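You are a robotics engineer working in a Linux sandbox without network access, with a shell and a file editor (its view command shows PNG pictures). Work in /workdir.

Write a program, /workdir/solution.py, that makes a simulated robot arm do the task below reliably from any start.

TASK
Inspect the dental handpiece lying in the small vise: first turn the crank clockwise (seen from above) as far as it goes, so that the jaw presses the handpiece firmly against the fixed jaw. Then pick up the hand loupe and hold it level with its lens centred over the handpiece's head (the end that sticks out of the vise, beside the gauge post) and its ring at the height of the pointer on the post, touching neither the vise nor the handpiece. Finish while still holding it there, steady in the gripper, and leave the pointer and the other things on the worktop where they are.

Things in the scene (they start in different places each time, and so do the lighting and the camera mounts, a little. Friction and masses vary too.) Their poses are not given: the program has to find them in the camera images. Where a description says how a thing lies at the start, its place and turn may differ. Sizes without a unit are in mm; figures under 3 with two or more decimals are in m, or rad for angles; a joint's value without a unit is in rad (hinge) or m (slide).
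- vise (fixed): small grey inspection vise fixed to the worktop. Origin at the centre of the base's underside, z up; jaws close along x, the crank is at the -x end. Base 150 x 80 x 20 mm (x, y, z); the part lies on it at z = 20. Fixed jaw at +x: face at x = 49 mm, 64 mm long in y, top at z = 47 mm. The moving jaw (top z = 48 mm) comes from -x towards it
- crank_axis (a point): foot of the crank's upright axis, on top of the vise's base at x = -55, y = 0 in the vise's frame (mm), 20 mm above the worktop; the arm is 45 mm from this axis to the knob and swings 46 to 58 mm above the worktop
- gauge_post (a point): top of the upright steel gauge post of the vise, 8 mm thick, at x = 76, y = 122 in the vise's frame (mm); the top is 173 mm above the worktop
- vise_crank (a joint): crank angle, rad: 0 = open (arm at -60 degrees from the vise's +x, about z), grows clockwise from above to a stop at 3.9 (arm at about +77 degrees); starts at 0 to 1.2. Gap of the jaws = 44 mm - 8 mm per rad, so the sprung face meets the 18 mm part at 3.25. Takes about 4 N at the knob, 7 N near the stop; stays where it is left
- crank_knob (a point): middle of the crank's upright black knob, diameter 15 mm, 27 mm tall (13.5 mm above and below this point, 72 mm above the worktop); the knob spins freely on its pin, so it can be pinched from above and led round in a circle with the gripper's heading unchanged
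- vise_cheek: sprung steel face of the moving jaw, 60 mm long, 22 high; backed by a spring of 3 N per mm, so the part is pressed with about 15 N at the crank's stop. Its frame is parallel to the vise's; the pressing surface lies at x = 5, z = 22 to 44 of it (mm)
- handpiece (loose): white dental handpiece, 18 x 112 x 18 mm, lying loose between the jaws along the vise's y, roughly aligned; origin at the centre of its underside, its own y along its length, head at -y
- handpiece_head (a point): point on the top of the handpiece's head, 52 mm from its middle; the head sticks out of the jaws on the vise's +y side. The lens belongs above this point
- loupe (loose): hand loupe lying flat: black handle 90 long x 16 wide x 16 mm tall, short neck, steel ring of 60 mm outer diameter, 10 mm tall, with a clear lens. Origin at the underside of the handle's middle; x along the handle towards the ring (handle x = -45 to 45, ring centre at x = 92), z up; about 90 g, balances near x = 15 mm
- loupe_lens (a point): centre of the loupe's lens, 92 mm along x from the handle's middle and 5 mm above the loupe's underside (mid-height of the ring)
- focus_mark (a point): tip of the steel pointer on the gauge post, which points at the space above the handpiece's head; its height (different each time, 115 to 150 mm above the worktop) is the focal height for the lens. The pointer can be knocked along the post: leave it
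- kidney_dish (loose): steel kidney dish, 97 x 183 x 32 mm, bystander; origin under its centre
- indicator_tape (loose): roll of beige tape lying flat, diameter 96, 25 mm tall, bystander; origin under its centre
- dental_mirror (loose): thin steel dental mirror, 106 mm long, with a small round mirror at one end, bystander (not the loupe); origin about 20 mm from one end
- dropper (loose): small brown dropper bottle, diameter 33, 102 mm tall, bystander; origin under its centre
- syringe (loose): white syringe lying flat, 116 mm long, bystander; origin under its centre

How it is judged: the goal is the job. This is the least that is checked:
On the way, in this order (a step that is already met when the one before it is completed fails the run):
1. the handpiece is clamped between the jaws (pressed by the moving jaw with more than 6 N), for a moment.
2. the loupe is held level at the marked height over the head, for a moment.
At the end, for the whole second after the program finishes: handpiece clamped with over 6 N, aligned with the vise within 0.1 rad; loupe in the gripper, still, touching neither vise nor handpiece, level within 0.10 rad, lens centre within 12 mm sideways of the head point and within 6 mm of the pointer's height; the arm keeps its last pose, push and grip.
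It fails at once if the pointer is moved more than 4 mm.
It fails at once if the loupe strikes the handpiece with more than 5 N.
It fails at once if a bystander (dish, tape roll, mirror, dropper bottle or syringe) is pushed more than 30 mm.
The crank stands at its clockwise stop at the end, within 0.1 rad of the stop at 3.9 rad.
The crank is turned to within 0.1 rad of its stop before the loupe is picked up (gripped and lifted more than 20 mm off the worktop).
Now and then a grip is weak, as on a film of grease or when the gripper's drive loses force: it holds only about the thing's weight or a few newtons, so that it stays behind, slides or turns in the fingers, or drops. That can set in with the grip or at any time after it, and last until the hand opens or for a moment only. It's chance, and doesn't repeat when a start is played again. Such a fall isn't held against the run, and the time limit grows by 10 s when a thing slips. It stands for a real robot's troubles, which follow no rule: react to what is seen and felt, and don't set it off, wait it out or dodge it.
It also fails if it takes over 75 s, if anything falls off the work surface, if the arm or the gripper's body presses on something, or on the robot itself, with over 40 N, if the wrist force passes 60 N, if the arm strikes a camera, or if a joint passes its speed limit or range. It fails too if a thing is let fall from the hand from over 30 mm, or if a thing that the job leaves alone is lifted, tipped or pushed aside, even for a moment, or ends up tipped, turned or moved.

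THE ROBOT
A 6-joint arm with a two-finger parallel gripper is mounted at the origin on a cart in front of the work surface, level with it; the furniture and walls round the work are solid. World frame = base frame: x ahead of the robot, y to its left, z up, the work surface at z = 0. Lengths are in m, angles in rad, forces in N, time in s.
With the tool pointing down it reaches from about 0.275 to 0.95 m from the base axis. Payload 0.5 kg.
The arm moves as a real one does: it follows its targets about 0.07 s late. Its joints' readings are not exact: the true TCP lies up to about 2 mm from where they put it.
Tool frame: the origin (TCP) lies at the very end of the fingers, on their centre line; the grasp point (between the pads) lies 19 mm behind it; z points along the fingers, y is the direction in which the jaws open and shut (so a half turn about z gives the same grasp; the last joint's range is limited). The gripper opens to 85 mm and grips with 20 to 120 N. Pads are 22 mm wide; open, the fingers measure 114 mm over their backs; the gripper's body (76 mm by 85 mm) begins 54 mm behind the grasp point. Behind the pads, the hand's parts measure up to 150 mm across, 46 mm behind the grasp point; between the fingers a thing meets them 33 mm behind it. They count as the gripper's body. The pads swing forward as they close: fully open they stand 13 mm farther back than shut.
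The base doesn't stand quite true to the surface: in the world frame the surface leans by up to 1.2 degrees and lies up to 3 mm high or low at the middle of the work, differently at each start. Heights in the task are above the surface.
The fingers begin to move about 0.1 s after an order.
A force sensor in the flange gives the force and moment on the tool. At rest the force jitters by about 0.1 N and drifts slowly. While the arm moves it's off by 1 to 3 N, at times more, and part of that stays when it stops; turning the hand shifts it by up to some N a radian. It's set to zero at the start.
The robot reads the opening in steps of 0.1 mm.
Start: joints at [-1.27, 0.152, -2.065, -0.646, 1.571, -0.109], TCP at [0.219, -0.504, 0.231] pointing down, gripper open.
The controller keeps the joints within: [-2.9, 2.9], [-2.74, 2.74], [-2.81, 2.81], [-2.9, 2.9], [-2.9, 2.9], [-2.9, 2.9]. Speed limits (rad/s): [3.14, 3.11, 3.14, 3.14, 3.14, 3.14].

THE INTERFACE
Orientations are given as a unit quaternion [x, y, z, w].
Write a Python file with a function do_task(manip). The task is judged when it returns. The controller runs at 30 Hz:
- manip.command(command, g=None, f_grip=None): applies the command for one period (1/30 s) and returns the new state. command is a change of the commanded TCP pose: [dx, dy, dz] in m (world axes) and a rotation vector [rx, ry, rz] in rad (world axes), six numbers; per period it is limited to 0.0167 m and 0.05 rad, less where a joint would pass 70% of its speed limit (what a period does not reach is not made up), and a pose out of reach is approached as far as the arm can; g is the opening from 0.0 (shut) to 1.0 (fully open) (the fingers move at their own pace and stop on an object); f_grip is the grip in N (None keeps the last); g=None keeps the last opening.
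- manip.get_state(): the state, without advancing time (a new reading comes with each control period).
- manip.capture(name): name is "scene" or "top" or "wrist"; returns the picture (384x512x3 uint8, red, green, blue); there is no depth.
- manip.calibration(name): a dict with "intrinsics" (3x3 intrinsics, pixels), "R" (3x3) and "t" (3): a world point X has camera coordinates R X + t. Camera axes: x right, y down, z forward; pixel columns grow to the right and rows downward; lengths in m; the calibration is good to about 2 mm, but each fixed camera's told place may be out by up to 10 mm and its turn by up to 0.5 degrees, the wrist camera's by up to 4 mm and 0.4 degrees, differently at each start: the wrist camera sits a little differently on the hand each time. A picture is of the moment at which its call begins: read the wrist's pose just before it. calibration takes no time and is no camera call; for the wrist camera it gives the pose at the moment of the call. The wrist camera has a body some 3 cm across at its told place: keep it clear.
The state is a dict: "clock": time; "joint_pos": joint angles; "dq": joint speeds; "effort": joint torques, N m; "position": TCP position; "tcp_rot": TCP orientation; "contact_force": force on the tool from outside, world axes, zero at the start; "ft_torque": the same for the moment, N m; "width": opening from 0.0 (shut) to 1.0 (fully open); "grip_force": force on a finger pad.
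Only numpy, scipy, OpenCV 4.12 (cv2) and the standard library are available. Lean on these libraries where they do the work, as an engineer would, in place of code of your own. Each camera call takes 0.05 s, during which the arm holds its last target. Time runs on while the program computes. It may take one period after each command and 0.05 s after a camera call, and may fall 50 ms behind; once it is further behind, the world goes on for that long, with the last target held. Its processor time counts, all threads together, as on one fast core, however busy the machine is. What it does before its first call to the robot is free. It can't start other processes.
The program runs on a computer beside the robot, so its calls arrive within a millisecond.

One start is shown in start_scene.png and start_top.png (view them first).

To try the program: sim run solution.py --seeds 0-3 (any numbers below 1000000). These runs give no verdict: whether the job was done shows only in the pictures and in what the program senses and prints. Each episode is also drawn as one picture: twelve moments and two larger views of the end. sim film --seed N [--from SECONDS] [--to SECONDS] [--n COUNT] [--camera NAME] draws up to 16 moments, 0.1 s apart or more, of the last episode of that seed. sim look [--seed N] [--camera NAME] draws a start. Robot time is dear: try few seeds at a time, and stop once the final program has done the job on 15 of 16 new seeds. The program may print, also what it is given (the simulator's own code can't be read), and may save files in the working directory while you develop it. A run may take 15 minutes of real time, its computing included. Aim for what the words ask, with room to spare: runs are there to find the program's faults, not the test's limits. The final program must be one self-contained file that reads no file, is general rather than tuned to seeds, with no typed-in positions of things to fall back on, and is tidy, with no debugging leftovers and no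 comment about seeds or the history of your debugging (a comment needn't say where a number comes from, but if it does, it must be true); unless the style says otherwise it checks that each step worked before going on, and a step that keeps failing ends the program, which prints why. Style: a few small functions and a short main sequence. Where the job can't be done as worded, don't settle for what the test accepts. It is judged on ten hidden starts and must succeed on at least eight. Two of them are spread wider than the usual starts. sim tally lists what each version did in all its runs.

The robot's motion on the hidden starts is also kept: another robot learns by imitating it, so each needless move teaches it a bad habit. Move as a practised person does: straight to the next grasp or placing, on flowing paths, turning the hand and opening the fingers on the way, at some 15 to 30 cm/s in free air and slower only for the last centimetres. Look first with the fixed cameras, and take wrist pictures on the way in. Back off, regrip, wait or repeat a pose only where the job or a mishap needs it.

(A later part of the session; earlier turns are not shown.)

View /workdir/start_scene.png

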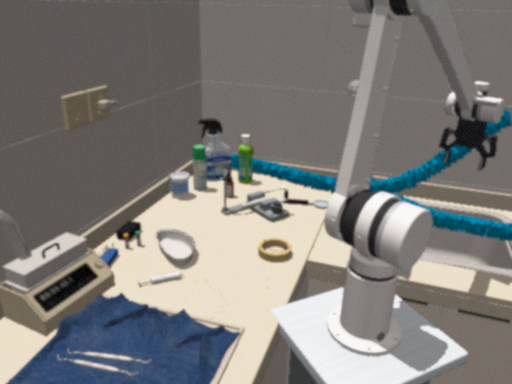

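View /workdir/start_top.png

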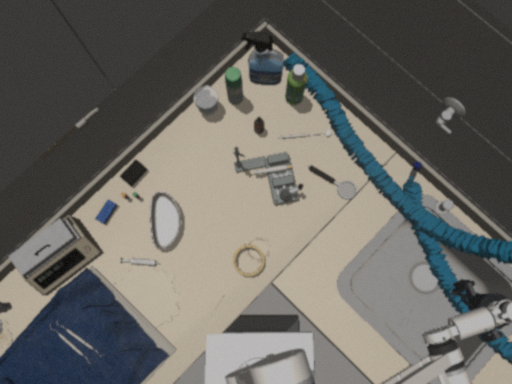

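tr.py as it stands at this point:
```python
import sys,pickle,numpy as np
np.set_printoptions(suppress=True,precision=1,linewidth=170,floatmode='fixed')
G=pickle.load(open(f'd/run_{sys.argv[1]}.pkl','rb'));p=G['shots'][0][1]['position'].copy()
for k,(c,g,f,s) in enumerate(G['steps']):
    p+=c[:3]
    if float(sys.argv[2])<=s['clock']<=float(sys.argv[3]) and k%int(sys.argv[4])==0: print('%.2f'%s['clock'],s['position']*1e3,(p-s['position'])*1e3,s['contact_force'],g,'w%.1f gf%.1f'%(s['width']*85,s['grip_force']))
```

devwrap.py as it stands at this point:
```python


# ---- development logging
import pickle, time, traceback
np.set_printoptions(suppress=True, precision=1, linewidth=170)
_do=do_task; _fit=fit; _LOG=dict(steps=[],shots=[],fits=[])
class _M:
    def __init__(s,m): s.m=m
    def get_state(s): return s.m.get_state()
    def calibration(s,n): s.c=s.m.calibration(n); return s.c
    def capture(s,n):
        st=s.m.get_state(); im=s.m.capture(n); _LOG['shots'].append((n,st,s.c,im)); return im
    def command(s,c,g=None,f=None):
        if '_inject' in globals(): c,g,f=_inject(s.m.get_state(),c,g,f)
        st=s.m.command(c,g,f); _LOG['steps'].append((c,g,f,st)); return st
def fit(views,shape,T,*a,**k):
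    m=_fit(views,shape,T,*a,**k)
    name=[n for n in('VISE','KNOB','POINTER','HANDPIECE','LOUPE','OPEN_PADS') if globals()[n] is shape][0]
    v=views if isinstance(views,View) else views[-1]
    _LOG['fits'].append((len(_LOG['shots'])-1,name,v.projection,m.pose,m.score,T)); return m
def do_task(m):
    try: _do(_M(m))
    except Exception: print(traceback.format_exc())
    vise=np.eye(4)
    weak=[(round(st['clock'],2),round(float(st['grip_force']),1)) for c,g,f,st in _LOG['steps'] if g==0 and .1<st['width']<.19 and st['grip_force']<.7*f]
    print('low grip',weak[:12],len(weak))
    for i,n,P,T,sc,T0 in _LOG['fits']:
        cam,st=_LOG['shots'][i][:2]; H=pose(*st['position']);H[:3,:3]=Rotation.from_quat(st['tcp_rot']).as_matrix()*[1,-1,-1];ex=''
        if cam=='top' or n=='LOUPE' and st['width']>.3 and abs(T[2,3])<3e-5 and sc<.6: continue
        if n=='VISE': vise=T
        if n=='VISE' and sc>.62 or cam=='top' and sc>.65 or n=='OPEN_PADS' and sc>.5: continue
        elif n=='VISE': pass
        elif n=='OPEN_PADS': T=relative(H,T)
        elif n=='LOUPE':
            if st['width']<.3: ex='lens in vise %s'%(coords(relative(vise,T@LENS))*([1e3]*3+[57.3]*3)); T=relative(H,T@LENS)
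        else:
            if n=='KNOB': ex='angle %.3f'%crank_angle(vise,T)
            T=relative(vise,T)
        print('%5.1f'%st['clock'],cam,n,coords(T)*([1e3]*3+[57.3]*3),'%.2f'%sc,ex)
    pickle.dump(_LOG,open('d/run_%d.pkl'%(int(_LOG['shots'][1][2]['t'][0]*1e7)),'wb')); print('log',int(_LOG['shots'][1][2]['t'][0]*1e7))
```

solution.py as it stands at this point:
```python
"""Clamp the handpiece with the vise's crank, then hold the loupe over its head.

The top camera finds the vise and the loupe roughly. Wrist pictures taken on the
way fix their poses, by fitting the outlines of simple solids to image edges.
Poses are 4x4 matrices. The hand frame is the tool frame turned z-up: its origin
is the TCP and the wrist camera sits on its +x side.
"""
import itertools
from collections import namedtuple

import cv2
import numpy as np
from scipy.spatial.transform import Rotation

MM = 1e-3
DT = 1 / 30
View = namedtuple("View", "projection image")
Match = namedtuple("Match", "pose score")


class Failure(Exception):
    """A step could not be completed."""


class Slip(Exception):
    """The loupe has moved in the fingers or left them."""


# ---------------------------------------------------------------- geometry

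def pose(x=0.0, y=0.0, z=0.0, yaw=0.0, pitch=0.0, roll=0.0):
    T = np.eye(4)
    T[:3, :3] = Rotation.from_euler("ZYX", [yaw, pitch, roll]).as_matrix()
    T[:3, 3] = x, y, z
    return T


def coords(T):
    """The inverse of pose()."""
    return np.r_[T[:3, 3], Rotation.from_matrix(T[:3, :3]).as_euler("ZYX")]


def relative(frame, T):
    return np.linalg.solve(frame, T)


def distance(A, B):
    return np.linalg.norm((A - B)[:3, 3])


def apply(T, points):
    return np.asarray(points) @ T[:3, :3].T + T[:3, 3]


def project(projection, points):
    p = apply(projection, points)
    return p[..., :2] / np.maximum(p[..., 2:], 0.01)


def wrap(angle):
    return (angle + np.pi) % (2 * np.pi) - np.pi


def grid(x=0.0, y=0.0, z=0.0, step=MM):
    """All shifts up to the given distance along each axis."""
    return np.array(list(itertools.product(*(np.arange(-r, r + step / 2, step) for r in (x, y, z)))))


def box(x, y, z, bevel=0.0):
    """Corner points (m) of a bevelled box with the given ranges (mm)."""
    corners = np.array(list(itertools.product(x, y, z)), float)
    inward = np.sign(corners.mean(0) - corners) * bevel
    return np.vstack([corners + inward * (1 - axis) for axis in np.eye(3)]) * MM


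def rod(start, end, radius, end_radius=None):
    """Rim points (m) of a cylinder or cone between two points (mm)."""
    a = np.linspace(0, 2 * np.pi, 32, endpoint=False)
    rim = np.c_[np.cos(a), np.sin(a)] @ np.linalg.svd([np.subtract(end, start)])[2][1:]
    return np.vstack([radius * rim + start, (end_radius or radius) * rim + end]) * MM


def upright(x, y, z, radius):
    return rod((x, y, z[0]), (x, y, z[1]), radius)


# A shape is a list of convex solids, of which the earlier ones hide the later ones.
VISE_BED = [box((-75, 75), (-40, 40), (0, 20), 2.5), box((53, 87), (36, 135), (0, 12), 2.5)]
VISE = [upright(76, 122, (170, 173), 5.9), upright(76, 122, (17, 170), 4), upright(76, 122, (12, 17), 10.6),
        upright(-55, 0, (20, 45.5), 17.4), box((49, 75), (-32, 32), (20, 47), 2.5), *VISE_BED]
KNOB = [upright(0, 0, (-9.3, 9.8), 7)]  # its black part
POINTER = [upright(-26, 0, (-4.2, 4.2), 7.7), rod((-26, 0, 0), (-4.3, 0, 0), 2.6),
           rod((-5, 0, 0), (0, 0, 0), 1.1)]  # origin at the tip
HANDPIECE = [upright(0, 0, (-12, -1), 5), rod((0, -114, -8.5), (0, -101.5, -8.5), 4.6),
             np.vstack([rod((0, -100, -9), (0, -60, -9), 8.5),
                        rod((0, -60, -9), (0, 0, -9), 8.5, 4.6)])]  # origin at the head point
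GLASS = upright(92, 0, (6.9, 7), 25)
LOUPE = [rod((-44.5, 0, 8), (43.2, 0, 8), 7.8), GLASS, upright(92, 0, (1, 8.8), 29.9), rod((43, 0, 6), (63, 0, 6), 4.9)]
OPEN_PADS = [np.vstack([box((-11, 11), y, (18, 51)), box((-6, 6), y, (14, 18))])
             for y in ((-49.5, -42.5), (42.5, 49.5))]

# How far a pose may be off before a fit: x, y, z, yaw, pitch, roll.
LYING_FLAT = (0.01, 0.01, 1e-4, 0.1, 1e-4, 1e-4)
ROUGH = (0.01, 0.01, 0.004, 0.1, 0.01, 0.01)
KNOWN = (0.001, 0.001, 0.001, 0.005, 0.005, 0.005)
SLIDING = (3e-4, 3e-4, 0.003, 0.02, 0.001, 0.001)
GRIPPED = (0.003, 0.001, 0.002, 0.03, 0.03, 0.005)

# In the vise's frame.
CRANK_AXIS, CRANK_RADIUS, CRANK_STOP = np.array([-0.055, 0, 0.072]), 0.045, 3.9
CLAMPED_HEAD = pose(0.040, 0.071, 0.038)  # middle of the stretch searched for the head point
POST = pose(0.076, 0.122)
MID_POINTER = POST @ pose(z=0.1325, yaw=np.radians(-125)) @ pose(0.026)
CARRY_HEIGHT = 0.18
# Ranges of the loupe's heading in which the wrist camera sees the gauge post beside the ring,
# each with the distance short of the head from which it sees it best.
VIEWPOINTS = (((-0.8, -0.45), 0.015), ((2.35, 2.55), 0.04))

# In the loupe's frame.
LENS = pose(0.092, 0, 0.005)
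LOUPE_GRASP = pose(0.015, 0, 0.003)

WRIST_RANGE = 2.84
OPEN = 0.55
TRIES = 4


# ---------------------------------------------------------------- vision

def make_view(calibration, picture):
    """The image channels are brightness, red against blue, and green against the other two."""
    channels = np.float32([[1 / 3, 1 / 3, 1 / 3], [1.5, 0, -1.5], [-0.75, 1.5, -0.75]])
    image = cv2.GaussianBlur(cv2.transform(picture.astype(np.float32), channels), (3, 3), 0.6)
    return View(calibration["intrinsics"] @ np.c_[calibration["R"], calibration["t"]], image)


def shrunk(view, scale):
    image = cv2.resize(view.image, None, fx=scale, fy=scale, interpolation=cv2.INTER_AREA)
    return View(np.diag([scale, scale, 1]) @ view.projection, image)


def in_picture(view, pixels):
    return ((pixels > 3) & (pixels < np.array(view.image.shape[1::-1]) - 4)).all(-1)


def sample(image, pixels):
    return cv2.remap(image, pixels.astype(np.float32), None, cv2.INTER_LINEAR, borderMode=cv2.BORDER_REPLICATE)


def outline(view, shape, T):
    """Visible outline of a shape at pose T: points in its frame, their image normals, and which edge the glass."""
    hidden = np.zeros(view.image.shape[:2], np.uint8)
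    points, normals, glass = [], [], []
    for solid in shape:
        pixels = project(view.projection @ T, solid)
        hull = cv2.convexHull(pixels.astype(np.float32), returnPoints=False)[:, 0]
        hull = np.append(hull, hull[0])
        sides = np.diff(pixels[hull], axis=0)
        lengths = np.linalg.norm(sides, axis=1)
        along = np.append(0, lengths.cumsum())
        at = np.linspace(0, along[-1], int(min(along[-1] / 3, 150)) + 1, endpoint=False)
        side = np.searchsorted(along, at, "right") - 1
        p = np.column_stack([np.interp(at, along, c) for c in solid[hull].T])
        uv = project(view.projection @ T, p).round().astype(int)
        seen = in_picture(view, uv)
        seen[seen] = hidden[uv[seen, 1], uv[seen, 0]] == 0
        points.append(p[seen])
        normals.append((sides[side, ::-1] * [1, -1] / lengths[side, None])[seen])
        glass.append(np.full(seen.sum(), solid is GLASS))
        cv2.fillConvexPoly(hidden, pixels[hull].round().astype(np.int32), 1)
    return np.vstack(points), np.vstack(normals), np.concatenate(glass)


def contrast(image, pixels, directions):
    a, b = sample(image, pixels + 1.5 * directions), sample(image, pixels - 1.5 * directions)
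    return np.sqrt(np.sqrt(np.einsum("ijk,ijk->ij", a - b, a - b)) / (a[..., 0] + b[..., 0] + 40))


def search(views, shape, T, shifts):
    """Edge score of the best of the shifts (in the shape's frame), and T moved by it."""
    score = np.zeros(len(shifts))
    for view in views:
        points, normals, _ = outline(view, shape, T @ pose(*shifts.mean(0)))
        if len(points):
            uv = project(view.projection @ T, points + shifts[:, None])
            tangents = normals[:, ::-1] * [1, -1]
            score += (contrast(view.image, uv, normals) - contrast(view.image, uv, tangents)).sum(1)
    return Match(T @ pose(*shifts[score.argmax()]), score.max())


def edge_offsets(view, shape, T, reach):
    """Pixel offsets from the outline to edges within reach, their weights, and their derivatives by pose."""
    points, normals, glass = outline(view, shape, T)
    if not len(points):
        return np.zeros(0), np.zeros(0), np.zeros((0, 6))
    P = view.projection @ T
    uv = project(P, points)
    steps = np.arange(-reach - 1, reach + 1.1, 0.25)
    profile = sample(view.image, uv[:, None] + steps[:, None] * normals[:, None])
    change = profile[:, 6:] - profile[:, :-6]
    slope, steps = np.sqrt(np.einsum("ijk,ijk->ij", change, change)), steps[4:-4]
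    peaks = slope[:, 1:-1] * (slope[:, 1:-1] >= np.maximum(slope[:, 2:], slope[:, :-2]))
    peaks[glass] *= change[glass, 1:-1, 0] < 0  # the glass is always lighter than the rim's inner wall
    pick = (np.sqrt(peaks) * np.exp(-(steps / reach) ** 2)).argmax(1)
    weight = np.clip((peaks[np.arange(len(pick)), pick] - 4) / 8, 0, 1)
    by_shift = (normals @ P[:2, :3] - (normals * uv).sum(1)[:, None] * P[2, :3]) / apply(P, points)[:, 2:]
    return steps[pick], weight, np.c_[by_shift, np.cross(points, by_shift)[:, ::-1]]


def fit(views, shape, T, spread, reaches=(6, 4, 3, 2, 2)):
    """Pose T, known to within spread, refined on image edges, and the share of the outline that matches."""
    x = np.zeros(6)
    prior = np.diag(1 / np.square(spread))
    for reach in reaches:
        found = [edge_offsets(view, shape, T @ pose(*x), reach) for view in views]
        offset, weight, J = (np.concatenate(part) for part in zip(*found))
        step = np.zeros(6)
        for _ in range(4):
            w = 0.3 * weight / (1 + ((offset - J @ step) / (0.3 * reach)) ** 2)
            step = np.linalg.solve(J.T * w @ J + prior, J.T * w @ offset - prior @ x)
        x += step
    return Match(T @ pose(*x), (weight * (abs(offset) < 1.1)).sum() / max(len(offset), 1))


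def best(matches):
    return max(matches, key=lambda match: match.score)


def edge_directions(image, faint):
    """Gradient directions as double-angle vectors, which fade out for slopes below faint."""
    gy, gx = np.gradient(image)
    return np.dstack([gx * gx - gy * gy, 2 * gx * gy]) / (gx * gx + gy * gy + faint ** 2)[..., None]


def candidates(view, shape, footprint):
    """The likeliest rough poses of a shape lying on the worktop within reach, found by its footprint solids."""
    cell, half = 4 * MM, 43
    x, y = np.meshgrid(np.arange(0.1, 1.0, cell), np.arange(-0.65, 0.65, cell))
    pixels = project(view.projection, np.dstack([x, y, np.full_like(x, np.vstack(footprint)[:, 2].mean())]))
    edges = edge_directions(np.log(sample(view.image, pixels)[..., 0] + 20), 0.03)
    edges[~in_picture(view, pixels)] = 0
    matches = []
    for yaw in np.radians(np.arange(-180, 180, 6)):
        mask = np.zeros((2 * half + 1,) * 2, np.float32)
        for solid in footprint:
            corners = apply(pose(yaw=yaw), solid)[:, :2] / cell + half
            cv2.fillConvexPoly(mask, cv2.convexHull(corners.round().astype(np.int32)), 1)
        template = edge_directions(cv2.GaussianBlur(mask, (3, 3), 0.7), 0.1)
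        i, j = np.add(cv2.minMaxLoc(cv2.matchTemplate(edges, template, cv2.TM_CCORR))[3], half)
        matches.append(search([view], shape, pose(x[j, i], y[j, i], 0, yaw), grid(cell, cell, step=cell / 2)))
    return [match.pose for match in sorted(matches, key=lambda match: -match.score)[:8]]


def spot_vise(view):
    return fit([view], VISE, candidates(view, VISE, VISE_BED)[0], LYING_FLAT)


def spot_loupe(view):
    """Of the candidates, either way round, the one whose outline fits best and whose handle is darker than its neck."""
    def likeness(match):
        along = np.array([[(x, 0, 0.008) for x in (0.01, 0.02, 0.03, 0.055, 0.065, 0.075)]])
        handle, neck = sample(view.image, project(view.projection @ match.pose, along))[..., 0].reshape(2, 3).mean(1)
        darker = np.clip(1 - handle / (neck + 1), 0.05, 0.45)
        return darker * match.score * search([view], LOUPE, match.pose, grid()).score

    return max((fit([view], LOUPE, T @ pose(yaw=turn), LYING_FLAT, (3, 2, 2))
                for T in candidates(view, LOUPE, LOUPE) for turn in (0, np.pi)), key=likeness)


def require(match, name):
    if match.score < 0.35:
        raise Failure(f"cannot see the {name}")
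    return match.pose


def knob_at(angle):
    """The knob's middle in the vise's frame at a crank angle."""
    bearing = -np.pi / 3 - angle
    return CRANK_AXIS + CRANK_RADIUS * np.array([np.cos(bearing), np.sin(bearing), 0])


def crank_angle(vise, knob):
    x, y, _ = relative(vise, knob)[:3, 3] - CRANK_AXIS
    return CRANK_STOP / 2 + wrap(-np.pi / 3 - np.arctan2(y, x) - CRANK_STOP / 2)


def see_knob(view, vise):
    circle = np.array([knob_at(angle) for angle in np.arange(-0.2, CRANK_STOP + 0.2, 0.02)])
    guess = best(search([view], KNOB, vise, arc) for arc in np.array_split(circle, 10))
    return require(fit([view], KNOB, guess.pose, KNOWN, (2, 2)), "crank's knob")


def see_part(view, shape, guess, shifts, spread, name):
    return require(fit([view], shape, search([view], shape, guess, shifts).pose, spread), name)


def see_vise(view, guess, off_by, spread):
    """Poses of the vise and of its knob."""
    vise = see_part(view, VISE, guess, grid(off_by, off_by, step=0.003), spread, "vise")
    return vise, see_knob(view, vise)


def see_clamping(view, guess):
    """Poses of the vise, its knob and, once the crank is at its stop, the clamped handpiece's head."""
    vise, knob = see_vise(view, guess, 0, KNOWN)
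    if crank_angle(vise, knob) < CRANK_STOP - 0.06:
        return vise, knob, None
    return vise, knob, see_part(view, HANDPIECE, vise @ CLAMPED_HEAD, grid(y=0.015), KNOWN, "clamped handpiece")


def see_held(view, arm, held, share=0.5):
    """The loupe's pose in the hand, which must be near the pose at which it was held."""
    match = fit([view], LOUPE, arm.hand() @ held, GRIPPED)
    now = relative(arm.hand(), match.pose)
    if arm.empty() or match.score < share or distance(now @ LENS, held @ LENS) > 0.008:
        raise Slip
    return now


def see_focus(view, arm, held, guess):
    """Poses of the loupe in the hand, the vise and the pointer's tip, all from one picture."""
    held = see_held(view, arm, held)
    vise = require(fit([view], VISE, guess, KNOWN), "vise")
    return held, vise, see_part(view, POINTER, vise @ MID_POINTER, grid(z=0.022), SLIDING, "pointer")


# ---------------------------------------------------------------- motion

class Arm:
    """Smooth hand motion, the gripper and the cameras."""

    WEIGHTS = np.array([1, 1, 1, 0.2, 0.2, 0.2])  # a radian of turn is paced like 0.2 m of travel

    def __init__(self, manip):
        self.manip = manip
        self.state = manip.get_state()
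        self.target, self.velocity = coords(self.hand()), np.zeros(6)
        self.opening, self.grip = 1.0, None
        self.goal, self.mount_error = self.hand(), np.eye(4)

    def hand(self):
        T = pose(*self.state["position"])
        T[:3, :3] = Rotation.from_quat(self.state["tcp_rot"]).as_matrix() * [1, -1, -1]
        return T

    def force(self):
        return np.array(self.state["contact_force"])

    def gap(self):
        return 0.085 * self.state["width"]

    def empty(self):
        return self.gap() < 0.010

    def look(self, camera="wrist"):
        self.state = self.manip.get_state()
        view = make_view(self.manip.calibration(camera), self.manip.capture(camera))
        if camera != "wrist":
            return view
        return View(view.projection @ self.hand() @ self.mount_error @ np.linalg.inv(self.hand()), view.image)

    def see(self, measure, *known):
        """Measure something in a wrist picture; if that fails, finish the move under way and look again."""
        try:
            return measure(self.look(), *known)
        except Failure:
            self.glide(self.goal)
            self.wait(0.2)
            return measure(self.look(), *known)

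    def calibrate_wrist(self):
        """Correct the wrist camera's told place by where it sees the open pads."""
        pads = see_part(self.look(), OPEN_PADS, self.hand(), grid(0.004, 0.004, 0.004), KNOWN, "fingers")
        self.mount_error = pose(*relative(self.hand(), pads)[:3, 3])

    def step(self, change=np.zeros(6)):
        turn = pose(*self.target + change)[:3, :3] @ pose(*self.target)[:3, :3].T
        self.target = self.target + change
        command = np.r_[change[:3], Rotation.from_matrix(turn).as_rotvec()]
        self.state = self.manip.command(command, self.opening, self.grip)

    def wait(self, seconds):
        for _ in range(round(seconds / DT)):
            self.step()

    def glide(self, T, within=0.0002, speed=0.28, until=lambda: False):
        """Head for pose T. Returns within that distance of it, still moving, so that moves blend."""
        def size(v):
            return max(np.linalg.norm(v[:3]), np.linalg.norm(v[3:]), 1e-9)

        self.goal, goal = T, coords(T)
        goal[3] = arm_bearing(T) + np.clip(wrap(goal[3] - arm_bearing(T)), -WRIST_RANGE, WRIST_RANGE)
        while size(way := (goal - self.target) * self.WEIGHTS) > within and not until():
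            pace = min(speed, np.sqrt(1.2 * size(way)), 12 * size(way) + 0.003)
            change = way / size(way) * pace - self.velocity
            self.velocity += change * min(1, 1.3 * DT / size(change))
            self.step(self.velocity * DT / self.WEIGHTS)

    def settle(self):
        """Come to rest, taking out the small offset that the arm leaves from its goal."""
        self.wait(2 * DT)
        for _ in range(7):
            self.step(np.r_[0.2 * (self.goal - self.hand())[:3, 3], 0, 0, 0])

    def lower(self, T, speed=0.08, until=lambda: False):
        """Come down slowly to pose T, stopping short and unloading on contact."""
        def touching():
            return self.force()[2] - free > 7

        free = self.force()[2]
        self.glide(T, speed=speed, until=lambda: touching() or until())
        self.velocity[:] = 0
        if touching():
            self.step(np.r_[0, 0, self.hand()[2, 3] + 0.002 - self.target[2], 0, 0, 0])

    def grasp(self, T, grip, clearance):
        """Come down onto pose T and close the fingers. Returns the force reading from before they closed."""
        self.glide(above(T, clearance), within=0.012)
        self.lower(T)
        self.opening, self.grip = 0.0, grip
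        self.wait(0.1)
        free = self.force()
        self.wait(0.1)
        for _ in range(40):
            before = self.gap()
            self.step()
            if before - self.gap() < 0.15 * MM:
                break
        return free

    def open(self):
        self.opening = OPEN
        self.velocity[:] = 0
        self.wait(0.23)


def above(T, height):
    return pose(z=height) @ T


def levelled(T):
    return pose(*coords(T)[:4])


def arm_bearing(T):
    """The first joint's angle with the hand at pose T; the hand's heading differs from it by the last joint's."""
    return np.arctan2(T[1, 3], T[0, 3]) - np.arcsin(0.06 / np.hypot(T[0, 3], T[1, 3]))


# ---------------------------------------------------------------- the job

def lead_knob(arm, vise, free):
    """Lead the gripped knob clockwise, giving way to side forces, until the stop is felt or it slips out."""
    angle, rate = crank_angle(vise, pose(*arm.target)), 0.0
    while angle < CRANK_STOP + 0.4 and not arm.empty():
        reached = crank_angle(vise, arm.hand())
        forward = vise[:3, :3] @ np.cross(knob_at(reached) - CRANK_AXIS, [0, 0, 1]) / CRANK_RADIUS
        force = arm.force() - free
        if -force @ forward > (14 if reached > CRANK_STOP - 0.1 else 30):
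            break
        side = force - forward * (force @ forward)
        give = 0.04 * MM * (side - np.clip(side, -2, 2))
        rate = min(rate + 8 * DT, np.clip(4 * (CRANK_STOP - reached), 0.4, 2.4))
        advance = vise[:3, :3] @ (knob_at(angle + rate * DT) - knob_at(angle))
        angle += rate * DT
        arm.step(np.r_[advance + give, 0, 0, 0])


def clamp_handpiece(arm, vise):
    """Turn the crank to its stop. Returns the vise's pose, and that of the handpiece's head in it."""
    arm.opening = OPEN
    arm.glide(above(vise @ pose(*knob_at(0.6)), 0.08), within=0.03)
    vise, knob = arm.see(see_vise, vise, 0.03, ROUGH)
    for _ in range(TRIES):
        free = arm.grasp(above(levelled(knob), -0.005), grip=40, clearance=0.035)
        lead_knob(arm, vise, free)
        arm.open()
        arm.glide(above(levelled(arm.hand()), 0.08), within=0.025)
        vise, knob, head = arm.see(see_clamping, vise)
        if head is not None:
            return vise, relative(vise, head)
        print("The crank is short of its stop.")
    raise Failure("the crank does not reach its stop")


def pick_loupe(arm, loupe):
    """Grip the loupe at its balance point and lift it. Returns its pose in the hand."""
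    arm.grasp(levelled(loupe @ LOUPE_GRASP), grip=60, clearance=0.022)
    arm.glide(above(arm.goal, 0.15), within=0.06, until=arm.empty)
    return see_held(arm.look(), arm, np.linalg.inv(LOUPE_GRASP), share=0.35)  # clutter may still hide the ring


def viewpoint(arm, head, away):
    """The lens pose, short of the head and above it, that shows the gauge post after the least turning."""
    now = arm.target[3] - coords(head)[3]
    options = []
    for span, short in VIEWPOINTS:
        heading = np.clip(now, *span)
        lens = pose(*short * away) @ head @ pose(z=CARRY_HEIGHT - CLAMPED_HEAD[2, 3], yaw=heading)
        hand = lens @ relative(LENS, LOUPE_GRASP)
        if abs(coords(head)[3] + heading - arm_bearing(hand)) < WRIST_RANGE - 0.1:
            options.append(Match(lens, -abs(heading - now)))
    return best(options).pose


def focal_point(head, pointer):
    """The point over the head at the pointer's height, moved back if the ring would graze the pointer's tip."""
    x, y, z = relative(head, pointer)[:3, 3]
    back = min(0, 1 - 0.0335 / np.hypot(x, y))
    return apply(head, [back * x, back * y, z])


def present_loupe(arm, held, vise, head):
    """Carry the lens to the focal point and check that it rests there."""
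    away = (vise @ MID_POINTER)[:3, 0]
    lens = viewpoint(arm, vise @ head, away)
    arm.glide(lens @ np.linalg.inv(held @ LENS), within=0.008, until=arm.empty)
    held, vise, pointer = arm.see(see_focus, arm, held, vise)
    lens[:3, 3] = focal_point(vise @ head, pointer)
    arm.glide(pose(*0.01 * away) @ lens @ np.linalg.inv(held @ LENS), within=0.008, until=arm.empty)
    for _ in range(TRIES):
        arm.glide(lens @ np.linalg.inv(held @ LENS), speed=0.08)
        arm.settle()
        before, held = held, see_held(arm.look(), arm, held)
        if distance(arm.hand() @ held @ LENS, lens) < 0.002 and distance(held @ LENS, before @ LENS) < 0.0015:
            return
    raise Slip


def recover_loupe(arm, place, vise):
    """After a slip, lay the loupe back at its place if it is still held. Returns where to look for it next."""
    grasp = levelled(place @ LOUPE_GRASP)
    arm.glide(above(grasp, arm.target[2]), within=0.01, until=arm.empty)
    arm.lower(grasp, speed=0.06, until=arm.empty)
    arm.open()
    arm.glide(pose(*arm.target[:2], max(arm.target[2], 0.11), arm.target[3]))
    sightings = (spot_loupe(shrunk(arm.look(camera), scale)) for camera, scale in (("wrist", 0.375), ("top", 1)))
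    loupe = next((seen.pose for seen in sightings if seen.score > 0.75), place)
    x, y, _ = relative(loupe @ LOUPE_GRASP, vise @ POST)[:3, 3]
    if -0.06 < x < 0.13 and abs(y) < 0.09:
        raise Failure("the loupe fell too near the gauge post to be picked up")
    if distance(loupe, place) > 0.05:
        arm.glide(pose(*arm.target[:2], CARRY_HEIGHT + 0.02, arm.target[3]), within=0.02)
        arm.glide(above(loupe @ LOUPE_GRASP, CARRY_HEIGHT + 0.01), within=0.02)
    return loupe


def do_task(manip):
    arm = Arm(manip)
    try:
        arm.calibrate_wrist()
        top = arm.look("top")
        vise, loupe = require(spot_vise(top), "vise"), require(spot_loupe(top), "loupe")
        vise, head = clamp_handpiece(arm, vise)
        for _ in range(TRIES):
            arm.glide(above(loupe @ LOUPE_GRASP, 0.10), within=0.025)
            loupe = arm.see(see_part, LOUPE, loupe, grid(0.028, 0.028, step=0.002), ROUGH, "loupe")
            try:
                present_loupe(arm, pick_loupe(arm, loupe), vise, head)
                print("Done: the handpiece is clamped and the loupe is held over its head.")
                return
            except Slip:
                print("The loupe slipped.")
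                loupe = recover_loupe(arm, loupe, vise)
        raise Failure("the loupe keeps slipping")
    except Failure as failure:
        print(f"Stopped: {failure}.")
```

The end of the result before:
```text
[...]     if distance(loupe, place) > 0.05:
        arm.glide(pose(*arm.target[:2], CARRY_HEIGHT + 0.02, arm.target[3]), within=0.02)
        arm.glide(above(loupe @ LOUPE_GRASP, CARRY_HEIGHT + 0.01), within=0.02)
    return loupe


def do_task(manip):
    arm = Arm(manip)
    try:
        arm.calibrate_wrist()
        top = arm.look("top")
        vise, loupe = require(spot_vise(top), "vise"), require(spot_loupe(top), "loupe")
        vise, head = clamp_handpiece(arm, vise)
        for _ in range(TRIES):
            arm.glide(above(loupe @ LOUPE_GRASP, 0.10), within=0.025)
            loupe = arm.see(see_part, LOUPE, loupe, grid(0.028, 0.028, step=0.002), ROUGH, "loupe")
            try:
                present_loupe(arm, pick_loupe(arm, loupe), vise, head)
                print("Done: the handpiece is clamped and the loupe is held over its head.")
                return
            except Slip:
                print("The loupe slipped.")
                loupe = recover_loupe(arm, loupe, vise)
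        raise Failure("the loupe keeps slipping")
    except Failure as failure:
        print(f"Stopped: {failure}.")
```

```bash
cd /workdir; python - <<'E'
import pickle,numpy as np
G=pickle.load(open('d/run_540466.pkl','rb'));F=np.array([s[3]['contact_force'] for s in G['steps']]);t=np.array([s[3]['clock'] for s in G['steps']])
for i in np.argsort(-abs(F[:,2]))[:8]: print(round(t[i],2),F[i].round(1),G['steps'][i][3]['position'].round(4))
E
python tr.py 540466 9.6 10.3 1;python tr.py 540466 16.5 17.1 1
```

```text
16.93 [-23.3   8.6  41.1] [ 5.345e-01 -1.736e-01  2.000e-04]
16.83 [-23.1   9.6  40.6] [ 0.5343 -0.1729 -0.0006]
16.87 [-23.3   8.3  38.5] [ 5.343e-01 -1.732e-01 -3.000e-04]
10.06 [-19.2  12.7  35.3] [ 5.163e-01 -2.812e-01 -3.000e-04]
10.16 [-20.4  10.9  35.1] [ 5.164e-01 -2.820e-01  5.000e-04]
16.97 [-21.    7.   34.5] [ 5.345e-01 -1.736e-01  2.000e-04]
16.9 [-21.6   6.7  33.6] [ 0.5344 -0.1734 -0.    ]
10.09 [-19.6  11.2  33.2] [ 0.5163 -0.2816  0.    ]
9.62 [ 516.2 -282.1   13.9] [-0.1  1.8 -7.4] [-2.0  3.5  0.4] 0.55 w46.8 gf0.0
9.66 [ 516.0 -281.7   10.9] [ 0.1  1.5 -7.1] [-2.6  3.3  0.9] 0.55 w46.8 gf0.0
9.69 [ 515.7 -281.3    7.8] [ 0.4  1.1 -6.1] [-2.1  3.2  0.5] 0.55 w46.8 gf0.0
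9.72 [ 515.3 -280.8    4.8] [ 0.8  0.6 -4.3] [-2.7  3.6  0.7] 0.55 w46.8 gf0.0
9.76 [ 514.9 -280.3    2.1] [ 1.2  0.2 -2.3] [-1.5  3.9  0.0] 0.55 w46.8 gf0.0
9.79 [ 514.7 -280.0    0.0] [ 1.4 -0.1 -0.7] [-1.8  3.2  0.7] 0.55 w46.8 gf0.0
9.82 [ 514.6 -279.9   -1.2] [ 1.5 -0.2  0.2] [-1.7  3.7  0.4] 0.55 w46.8 gf0.0
9.86 [ 514.8 -279.9   -1.7] [ 1.3 -0.2  0.7] [-2.2  3.7  0.1] 0.0 w46.8 gf0.0
9.89 [ 515.1 -280.0   -1.6] [ 1.0 -0.1  0.6] [-2.2  3.6  0.1] 0.0 w46.8 gf0.0
9.93 [ 515.4 -280.2   -1.4] [0.7 0.1 0.4] [-2.0  4.0  0.3] 0.0 w46.8 gf0.0
9.96 [ 515.7 -280.3   -1.2] [0.4 0.2 0.2] [-1.8  3.9  0.4] 0.0 w43.2 gf0.0
9.99 [ 515.8 -280.4   -1.2] [0.3 0.3 0.1] [-2.3  3.4  0.0] 0.0 w38.4 gf0.6
10.03 [ 516.2 -280.8   -0.7] [-0.1  0.7 -0.3] [-12.2   9.3  21.8] 0.0 w33.7 gf10.6
10.06 [ 516.3 -281.2   -0.3] [-0.2  1.1 -0.7] [-19.2  12.7  35.3] 0.0 w28.9 gf17.6
10.09 [ 516.3 -281.6    0.0] [-0.2  1.5 -1.1] [-19.6  11.2  33.2] 0.0 w24.0 gf16.3
10.12 [ 516.3 -281.8    0.3] [-0.2  1.7 -1.3] [-18.5   9.0  29.2] 0.0 w18.9 gf14.5
10.16 [ 516.4 -282.0    0.5] [-0.3  1.8 -1.5] [-20.4  10.9  35.1] 0.0 w14.5 gf61.6
10.19 [ 516.4 -282.0    0.5] [-0.3  1.8 -1.5] [-18.1   9.3  29.6] 0.0 w14.5 gf62.3
10.22 [ 516.4 -282.0    0.5] [-0.3  1.8 -0.1] [-17.9   9.1  28.4] 0.0 w14.5 gf62.0
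10.26 [ 516.3 -281.9    0.6] [-0.2  1.8  2.7] [-12.8   5.4  14.3] 0.27 w14.5 gf59.7
10.29 [ 516.3 -281.4    0.9] [-0.2  1.2  6.8] [-2.0  4.8  0.1] 0.27 w14.5 gf58.5
16.50 [ 532.4 -172.4    2.9] [ 1.8  0.5 -3.2] [-2.1  3.5 -0.8] 0.55 w46.8 gf0.0
16.53 [ 532.3 -172.2    0.6] [ 1.8  0.3 -1.5] [-1.9  2.9 -0.7] 0.55 w46.8 gf0.0
16.57 [ 532.3 -172.0   -1.0] [ 1.8  0.1 -0.3] [-1.9  2.4 -0.5] 0.55 w46.8 gf0.0
16.60 [ 532.5 -172.0   -1.8] [1.7 0.1 0.3] [-1.6  3.2 -0.5] 0.55 w46.8 gf0.0
16.63 [ 532.8 -172.0   -1.9] [1.4 0.1 0.5] [-1.7  3.6 -0.3] 0.0 w46.8 gf0.0
16.67 [ 533.2 -172.1   -1.7] [1.0 0.2 0.3] [-1.7  3.1  0.1] 0.0 w46.8 gf0.0
16.70 [ 533.5 -172.1   -1.6] [0.7 0.2 0.1] [-1.4  3.1  0.2] 0.0 w46.8 gf0.0
16.73 [ 533.7 -172.2   -1.5] [0.5 0.3 0.0] [-1.3  3.3  0.1] 0.0 w43.2 gf0.0
16.77 [ 533.8 -172.2   -1.4] [ 0.3  0.3 -0.1] [-1.8  3.4  0.1] 0.0 w38.4 gf0.0
16.80 [ 534.1 -172.5   -1.0] [ 0.0  0.6 -0.5] [-14.2   7.8  27.3] 0.0 w33.7 gf13.1
16.83 [ 534.3 -172.9   -0.6] [-0.2  1.0 -0.8] [-23.1   9.6  40.6] 0.0 w28.9 gf20.0
16.87 [ 534.3 -173.2   -0.3] [-0.2  1.3 -1.2] [-23.3   8.3  38.5] 0.0 w24.0 gf19.2
16.90 [ 534.4 -173.4   -0.0] [-0.2  1.5 -1.4] [-21.6   6.7  33.6] 0.0 w18.9 gf16.8
16.93 [ 534.5 -173.6    0.2] [-0.4  1.7 -1.7] [-23.3   8.6  41.1] 0.0 w14.5 gf61.4
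16.97 [ 534.5 -173.6    0.2] [-0.4  1.7 -1.7] [-21.0   7.0  34.5] 0.0 w14.5 gf62.4
17.00 [ 534.5 -173.6    0.2] [-0.3  1.7 -0.2] [-20.6   6.5  32.9] 0.0 w14.5 gf61.9
17.03 [ 534.4 -173.5    0.3] [-0.3  1.6  2.6] [-15.1   3.9  17.3] 0.0 w14.5 gf59.4
17.07 [ 534.3 -173.1    0.6] [-0.1  1.2  6.6] [-0.7  3.4 -0.3] 0.0 w14.5 gf58.5
17.10 [ 533.7 -172.7    1.7] [ 0.4  0.8 11.3] [-2.2  3.7 -1.4] 0.0 w14.5 gf58.5
```

```bash
cd /workdir; python - <<'E'
import re
s=open('solution.py').read()
def rep(a,b):
    global s
    assert a in s,a
    s=s.replace(a,b)
rep("pose(0.015, 0, 0.003)","pose(0.015, 0, 0.0045)")
rep("WRIST_RANGE = 2.84\nOPEN = 0.55\n","WRIST_RANGE = 2.84  # of the last joint, either way\nOPEN = 0.44  # opening for reaching round the knob or the handle\n")
rep("        self.wait(0.23)","        self.wait(0.2)")
a=s.index("        self.opening, self.grip = 0.0, grip");b=s.index("    def open(self")
s=s[:a]+'''        self.opening, self.grip = 0.0, grip
        self.wait(0.1)
        free = self.force()
        for count in range(40):
            before, pressing = self.gap(), self.force()[2] - free[2] > 7
            self.step(np.array([0, 0, MM * pressing, 0, 0, 0]))  # the pads swing down as they close
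            if count > 2 and before - self.gap() < 0.15 * MM:
                break
        return free

'''+s[b:]
a=s.index("def search(");b=s.index("def edge_offsets")
s=s[:a]+'''def search(view, shape, T, shifts):
    """T moved by the shift (in its own frame) that lays the outline on the clearest edges, and that clearness."""
    points, normals, _ = outline(view, shape, T @ pose(*shifts.mean(0)))
    if not len(points):
        return Match(T, 0.0)
    uv = project(view.projection @ T, points + shifts[:, None])
    tangents = normals[:, ::-1] * [1, -1]
    score = (contrast(view.image, uv, normals) - contrast(view.image, uv, tangents)).sum(1)
    return Match(T @ pose(*shifts[score.argmax()]), score.max())


'''+s[b:]
rep("def fit(views,","def fit(view,")
rep('''        found = [edge_offsets(view, shape, T @ pose(*x), reach) for view in views]
        offset, weight, J = (np.concatenate(part) for part in zip(*found))
''','''        offset, weight, J = edge_offsets(view, shape, T @ pose(*x), reach)
''')
s=s.replace("([view], ","(view, ")
rep("points in its frame, their image normals, and which edge the glass.","points in its frame, image normals, and a mask of those on the glass.")
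rep("Visible outline of a shape at pose T","A shape's visible outline at pose T")
rep("the glass is always lighter","the glass is lighter")
rep('''    grasp = levelled(place @ LOUPE_GRASP)
''','''    grasp, pointer = levelled(place @ LOUPE_GRASP), vise @ MID_POINTER
    if distance(arm.hand(), pointer) < 0.16:
        arm.glide(pose(*0.025 * pointer[:2, 0]) @ arm.raised(OVER_POST), within=0.01)
''')
rep("arm.glide(pose(*arm.target[:2], max(arm.target[2], 0.11), arm.target[3]))","arm.glide(arm.raised(0.11))")
rep("arm.glide(pose(*arm.target[:2], CARRY_HEIGHT + 0.02, arm.target[3]), within=0.02)","arm.glide(arm.raised(OVER_POST), within=0.02)")
rep("CARRY_HEIGHT + 0.01), within","OVER_POST), within")
rep("CARRY_HEIGHT = 0.18\n","CARRY_HEIGHT, OVER_POST = 0.18, 0.20\n")
rep('''    def force(self):''','''    def raised(self, height):
        """The level pose straight above the hand at no less than this height."""
        x, y, z, yaw = self.target[:4]
        return pose(x, y, max(z, height), yaw)

    def force(self):''')
blk='''def above(T, height):
    return pose(z=height) @ T


def levelled(T):
    return pose(*coords(T)[:4])


'''
rep(blk,"");rep("def relative(",blk+"def relative(")
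rep("# A shape is a list","# ---------------------------------------------------------------- the things\n\n# A shape is a list")
open('solution.py','w').write(s)
d=open('devwrap.py').read()
d=d.replace("    print('low grip'","""    print('max fz at loupe',round(max([st['contact_force'][2] for c,g,f,st in _LOG['steps'] if st['position'][2]<.03]+[0]),1),end=' ')
    print('low grip'""").replace("weak[:12]","weak[:4]").replace("and st['width']>.3 and abs(T[2,3])<3e-5 and sc<.6","and abs(T[2,3])<3e-5 and sc<.75")
open('devwrap.py','w').write(d)
E
awk 'length>120' solution.py; python -m pyflakes solution.py; cat solution.py devwrap.py > dev.py; for s in 5 8 300-303; do sim run dev.py --seeds $s | grep -v drawn; done
```

```text
seed 5: ran (12.69 s, 0.79 s of it while the program computed)
  peaks (forces smoothed over 0.04 s; joint_speed as a share of its limit): {'wrist_N': 21.48, 'joint_speed': 0.3}
  printed:
    Done: the handpiece is clamped and the loupe is held over its head.
    max fz at loupe 12.1 low grip [(4.08, 10.1), (8.91, 41.1)] 2
      2.8 wrist KNOB [-35.2 -41.   71.8  -0.    0.    0. ] 1.00 angle 0.073
      6.8 wrist KNOB [-44.9  43.2  72.1  -0.    0.    0. ] 0.96 angle 3.896
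      6.8 wrist HANDPIECE [40.3 69.9 37.8 -0.1  0.   0. ] 0.74 
      7.7 wrist LOUPE [ 443.2 -159.3   -2.8  -16.4    0.1   -0. ] 0.76 
      9.4 wrist LOUPE [76.5 -0.1 -1.3 -0.3  0.8  0. ] 0.78 lens in vise [   8.1 -151.4   84.2   -6.3    0.5   -0.6]
     10.5 wrist LOUPE [76.5  0.  -1.6 -0.3  0.9  0. ] 0.76 lens in vise [ 31.8  41.4 181.2 -24.9  -0.3   0.3]
     10.5 wrist POINTER [  61.1  100.7  151.  -125.1   -0.     0. ] 0.85 
     11.3 wrist LOUPE [76.4 -0.  -1.5 -0.3  0.8  0. ] 0.77 lens in vise [ 40.2  69.8 151.8 -26.   -0.4  -0.1]
    log 307755
1 run
seed 8: ran (14.63 s, 0.63 s of it while the program computed)
  peaks (forces smoothed over 0.04 s; joint_speed as a share of its limit): {'wrist_N': 22.08, 'joint_speed': 0.27}
  printed:
    Done: the handpiece is clamped and the loupe is held over its head.
    max fz at loupe 6.6 low grip [(4.25, 9.1)] 1
      0.0 wrist OPEN_PADS [-0.5  0.2  1.9 -0.1 -0.  -0.1] 0.49 
      2.9 wrist KNOB [-37.5 -41.6  71.9   0.    0.    0. ] 1.00 angle 0.125
      7.0 wrist KNOB [-44.9  43.7  72.2  -0.    0.    0. ] 0.97 angle 3.892
      7.0 wrist HANDPIECE [40.2 70.1 37.7 -0.1 -0.   0. ] 0.76 
      8.6 wrist LOUPE [ 519.3 -265.4   -3.9 -102.2    0.3   -0. ] 0.84 
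     10.3 wrist LOUPE [75.7  0.3  3.7 -0.4 -0.5  0. ] 0.76 lens in vise [-143.6 -434.4   82.4 -115.3   -0.4    0.2]
     12.3 wrist LOUPE [75.6  0.6  3.4 -0.3 -0.2  0. ] 0.76 lens in vise [ 27.4  41.7 181.8 -47.9  -0.2   0.2]
     12.3 wrist POINTER [  61.1  100.7  132.3 -125.     0.    -0. ] 0.62 
     13.3 wrist LOUPE [75.6  0.5  3.4 -0.3 -0.1 -0. ] 0.77 lens in vise [ 40.2  69.6 133.  -46.   -0.2   0.2]
    log 540466
1 run
seed 300: ran (12.65 s, 0.65 s of it while the program computed)
  peaks (forces smoothed over 0.04 s; joint_speed as a share of its limit): {'wrist_N': 23.28, 'joint_speed': 0.54}
  printed:
    Done: the handpiece is clamped and the loupe is held over its head.
    max fz at loupe 6.1 low grip [(3.8, 6.4)] 1
      2.5 wrist KNOB [-60.1 -45.2  71.8  -0.    0.    0. ] 1.00 angle 0.637
      6.3 wrist KNOB [-45.2  43.7  71.9   0.   -0.    0. ] 1.00 angle 3.887
      6.3 wrist HANDPIECE [40.4 74.1 37.7 -0.1 -0.   0. ] 0.62 
      7.3 wrist LOUPE [ 407.1 -240.5   -1.9   33.5    0.1   -0. ] 0.85 
      9.1 wrist LOUPE [77.3 -0.2  1.4 -0.3 -0.2  0. ] 0.75 lens in vise [ -32.9 -143.2   83.    45.    -0.1    0.3]
     10.4 wrist LOUPE [77.3 -0.1  1.  -0.3  0.1  0. ] 0.74 lens in vise [ 32.2  53.4 181.1 -22.6  -0.1   0.4]
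     10.4 wrist POINTER [  61.1  100.7  135.7 -125.     0.    -0. ] 0.71 
     11.3 wrist LOUPE [77.3 -0.1  1.1 -0.3  0.1  0. ] 0.76 lens in vise [ 40.9  73.8 136.5 -25.9  -0.2   0.1]
    log 64504
seed 301: ran (50.01 s, 3.54 s of it while the program computed)
  peaks (forces smoothed over 0.04 s; joint_speed as a share of its limit): {'wrist_N': 24.88, 'joint_speed': 0.36}
  printed:
    The loupe slipped.
    The loupe slipped.
    The loupe slipped.
    The loupe slipped.
    Stopped: the loupe keeps slipping.
    max fz at loupe 10.1 low grip [(3.83, 9.8), (9.2, 32.5), (19.48, 32.1), (29.62, 33.5)] 5
      2.5 wrist KNOB [-32.5 -39.7  71.7  -0.    0.    0. ] 1.00 angle 0.009
      6.6 wrist KNOB [-44.7  43.3  72.1  -0.   -0.    0. ] 0.93 angle 3.898
      6.6 wrist HANDPIECE [39.9 73.2 38.1 -0.1  0.  -0. ] 0.58 
      8.0 wrist LOUPE [ 606.9 -251.8    1.9  -76.7   -0.     0. ] 0.47 
      9.7 wrist LOUPE [75.9 -1.6  4.2 -0.3 -1.7 -0. ] 0.36 lens in vise [  39.8 -338.8   91.1  -96.1   -1.8    0.5]
     11.3 wrist LOUPE [75.5 -1.6  4.7 -0.3 -2.  -0. ] 0.38 lens in vise [ 34.4  42.3 182.8 -48.   -0.8   0. ]
     18.2 wrist LOUPE [ 606.5 -249.2    2.1  -76.3   -0.1    0. ] 0.53 
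     20.0 wrist LOUPE [77.6 -1.5  5.2 -0.2 -2.1  0. ] 0.40 lens in vise [  38.2 -335.3   89.2  -95.6   -2.     0.2]
     21.6 wrist LOUPE [77.6 -1.6  4.6 -0.3 -1.9  0. ] 0.36 lens in vise [ 32.2  44.1 179.1 -47.8  -0.1  -0. ]
     28.4 wrist LOUPE [ 606.6 -248.4    1.4  -76.1   -0.     0. ] 0.57 
     30.1 wrist LOUPE [77.4 -1.5  5.4 -0.4 -2.3  0. ] 0.36 lens in vise [  38.5 -335.2   89.   -95.6   -2.2    0.2]
     31.7 wrist LOUPE [77.3 -1.8  5.2 -0.6 -2.2  0. ] 0.38 lens in vise [ 31.8  43.4 179.6 -48.   -0.2  -0. ]
     38.5 wrist LOUPE [ 606.6 -247.6    1.9  -76.2   -0.1    0. ] 0.58 
     40.3 wrist LOUPE [77.3 -1.1  5.8 -0.  -2.5  0. ] 0.42 lens in vise [  38.9 -334.2   89.8  -95.4   -2.4    0.2]
     41.9 wrist LOUPE [77.3 -1.4  4.8 -0.2 -2.2  0. ] 0.37 lens in vise [ 31.7  43.6 178.9 -48.1   0.   -0.1]
    log 266017
seed 302: ran (14.86 s, 0.72 s of it while the program computed)
  peaks (forces smoothed over 0.04 s; joint_speed as a share of its limit): {'wrist_N': 23.41, 'joint_speed': 0.39}
  printed:
    Done: the handpiece is clamped and the loupe is held over its head.
    max fz at loupe 6.6 low grip [(4.28, 6.7)] 1
      3.0 wrist KNOB [-77.4 -39.6  71.9  -0.   -0.    0. ] 1.00 angle 1.038
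      6.6 wrist KNOB [-44.7  43.5  72.1  -0.   -0.   -0. ] 0.97 angle 3.898
      6.6 wrist HANDPIECE [40.  68.7 37.6 -0.1  0.   0. ] 0.73 
      9.0 wrist LOUPE [ 653.  -112.    -2.6  177.8    0.3   -0. ] 0.94 
     10.7 wrist LOUPE [77.5 -2.   1.2 -1.9  0.5  0. ] 0.72 lens in vise [  39.6 -192.4   79.   178.    -0.6   -0. ]
     12.7 wrist LOUPE [77.6 -1.7  0.8 -1.8  0.9  0. ] 0.73 lens in vise [ 32.8  39.9 177.8 -50.4   0.4   0. ]
     12.7 wrist POINTER [  61.1  100.7  150.5 -125.     0.     0. ] 0.80 
     13.5 wrist LOUPE [77.6 -1.8  0.9 -1.8  1.1  0.1] 0.71 lens in vise [ 40.2  68.7 151.5 -46.    0.    0. ]
    log -88598
seed 303: ran (14.25 s, 0.65 s of it while the program computed)
  peaks (forces smoothed over 0.04 s; joint_speed as a share of its limit): {'wrist_N': 24.17, 'joint_speed': 0.37}
  printed:
    Done: the handpiece is clamped and the loupe is held over its head.
    max fz at loupe 4.0 low grip [(3.9, 8.2)] 1
      2.6 wrist KNOB [-42.7 -43.3  72.    0.    0.    0. ] 0.70 angle 0.246
      6.7 wrist KNOB [-45.4  44.   72.   -0.    0.   -0. ] 1.00 angle 3.880
      6.7 wrist HANDPIECE [38.8 66.2 38.1 -0.2  0.  -0. ] 0.60 
      8.5 wrist LOUPE [ 656.  -276.9   -3.8 -151.6    0.    -0. ] 0.85 
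     10.3 wrist LOUPE [76.1  0.   3.2 -0.5 -0.8  0. ] 0.76 lens in vise [ 102.2 -280.6   80.8 -141.4   -1.    -0.2]
     11.9 wrist LOUPE [76.2  0.2  2.5 -0.4 -0.5  0. ] 0.77 lens in vise [ 35.7  36.6 179.6 -49.5   0.    0. ]
     11.9 wrist POINTER [  61.2  100.7  126.8 -125.2    0.     0. ] 0.49 
     12.9 wrist LOUPE [76.2  0.1  2.6 -0.4 -0.4  0. ] 0.78 lens in vise [ 38.8  66.  126.8 -46.2   0.2   0. ]
    log 322930
4 run
```

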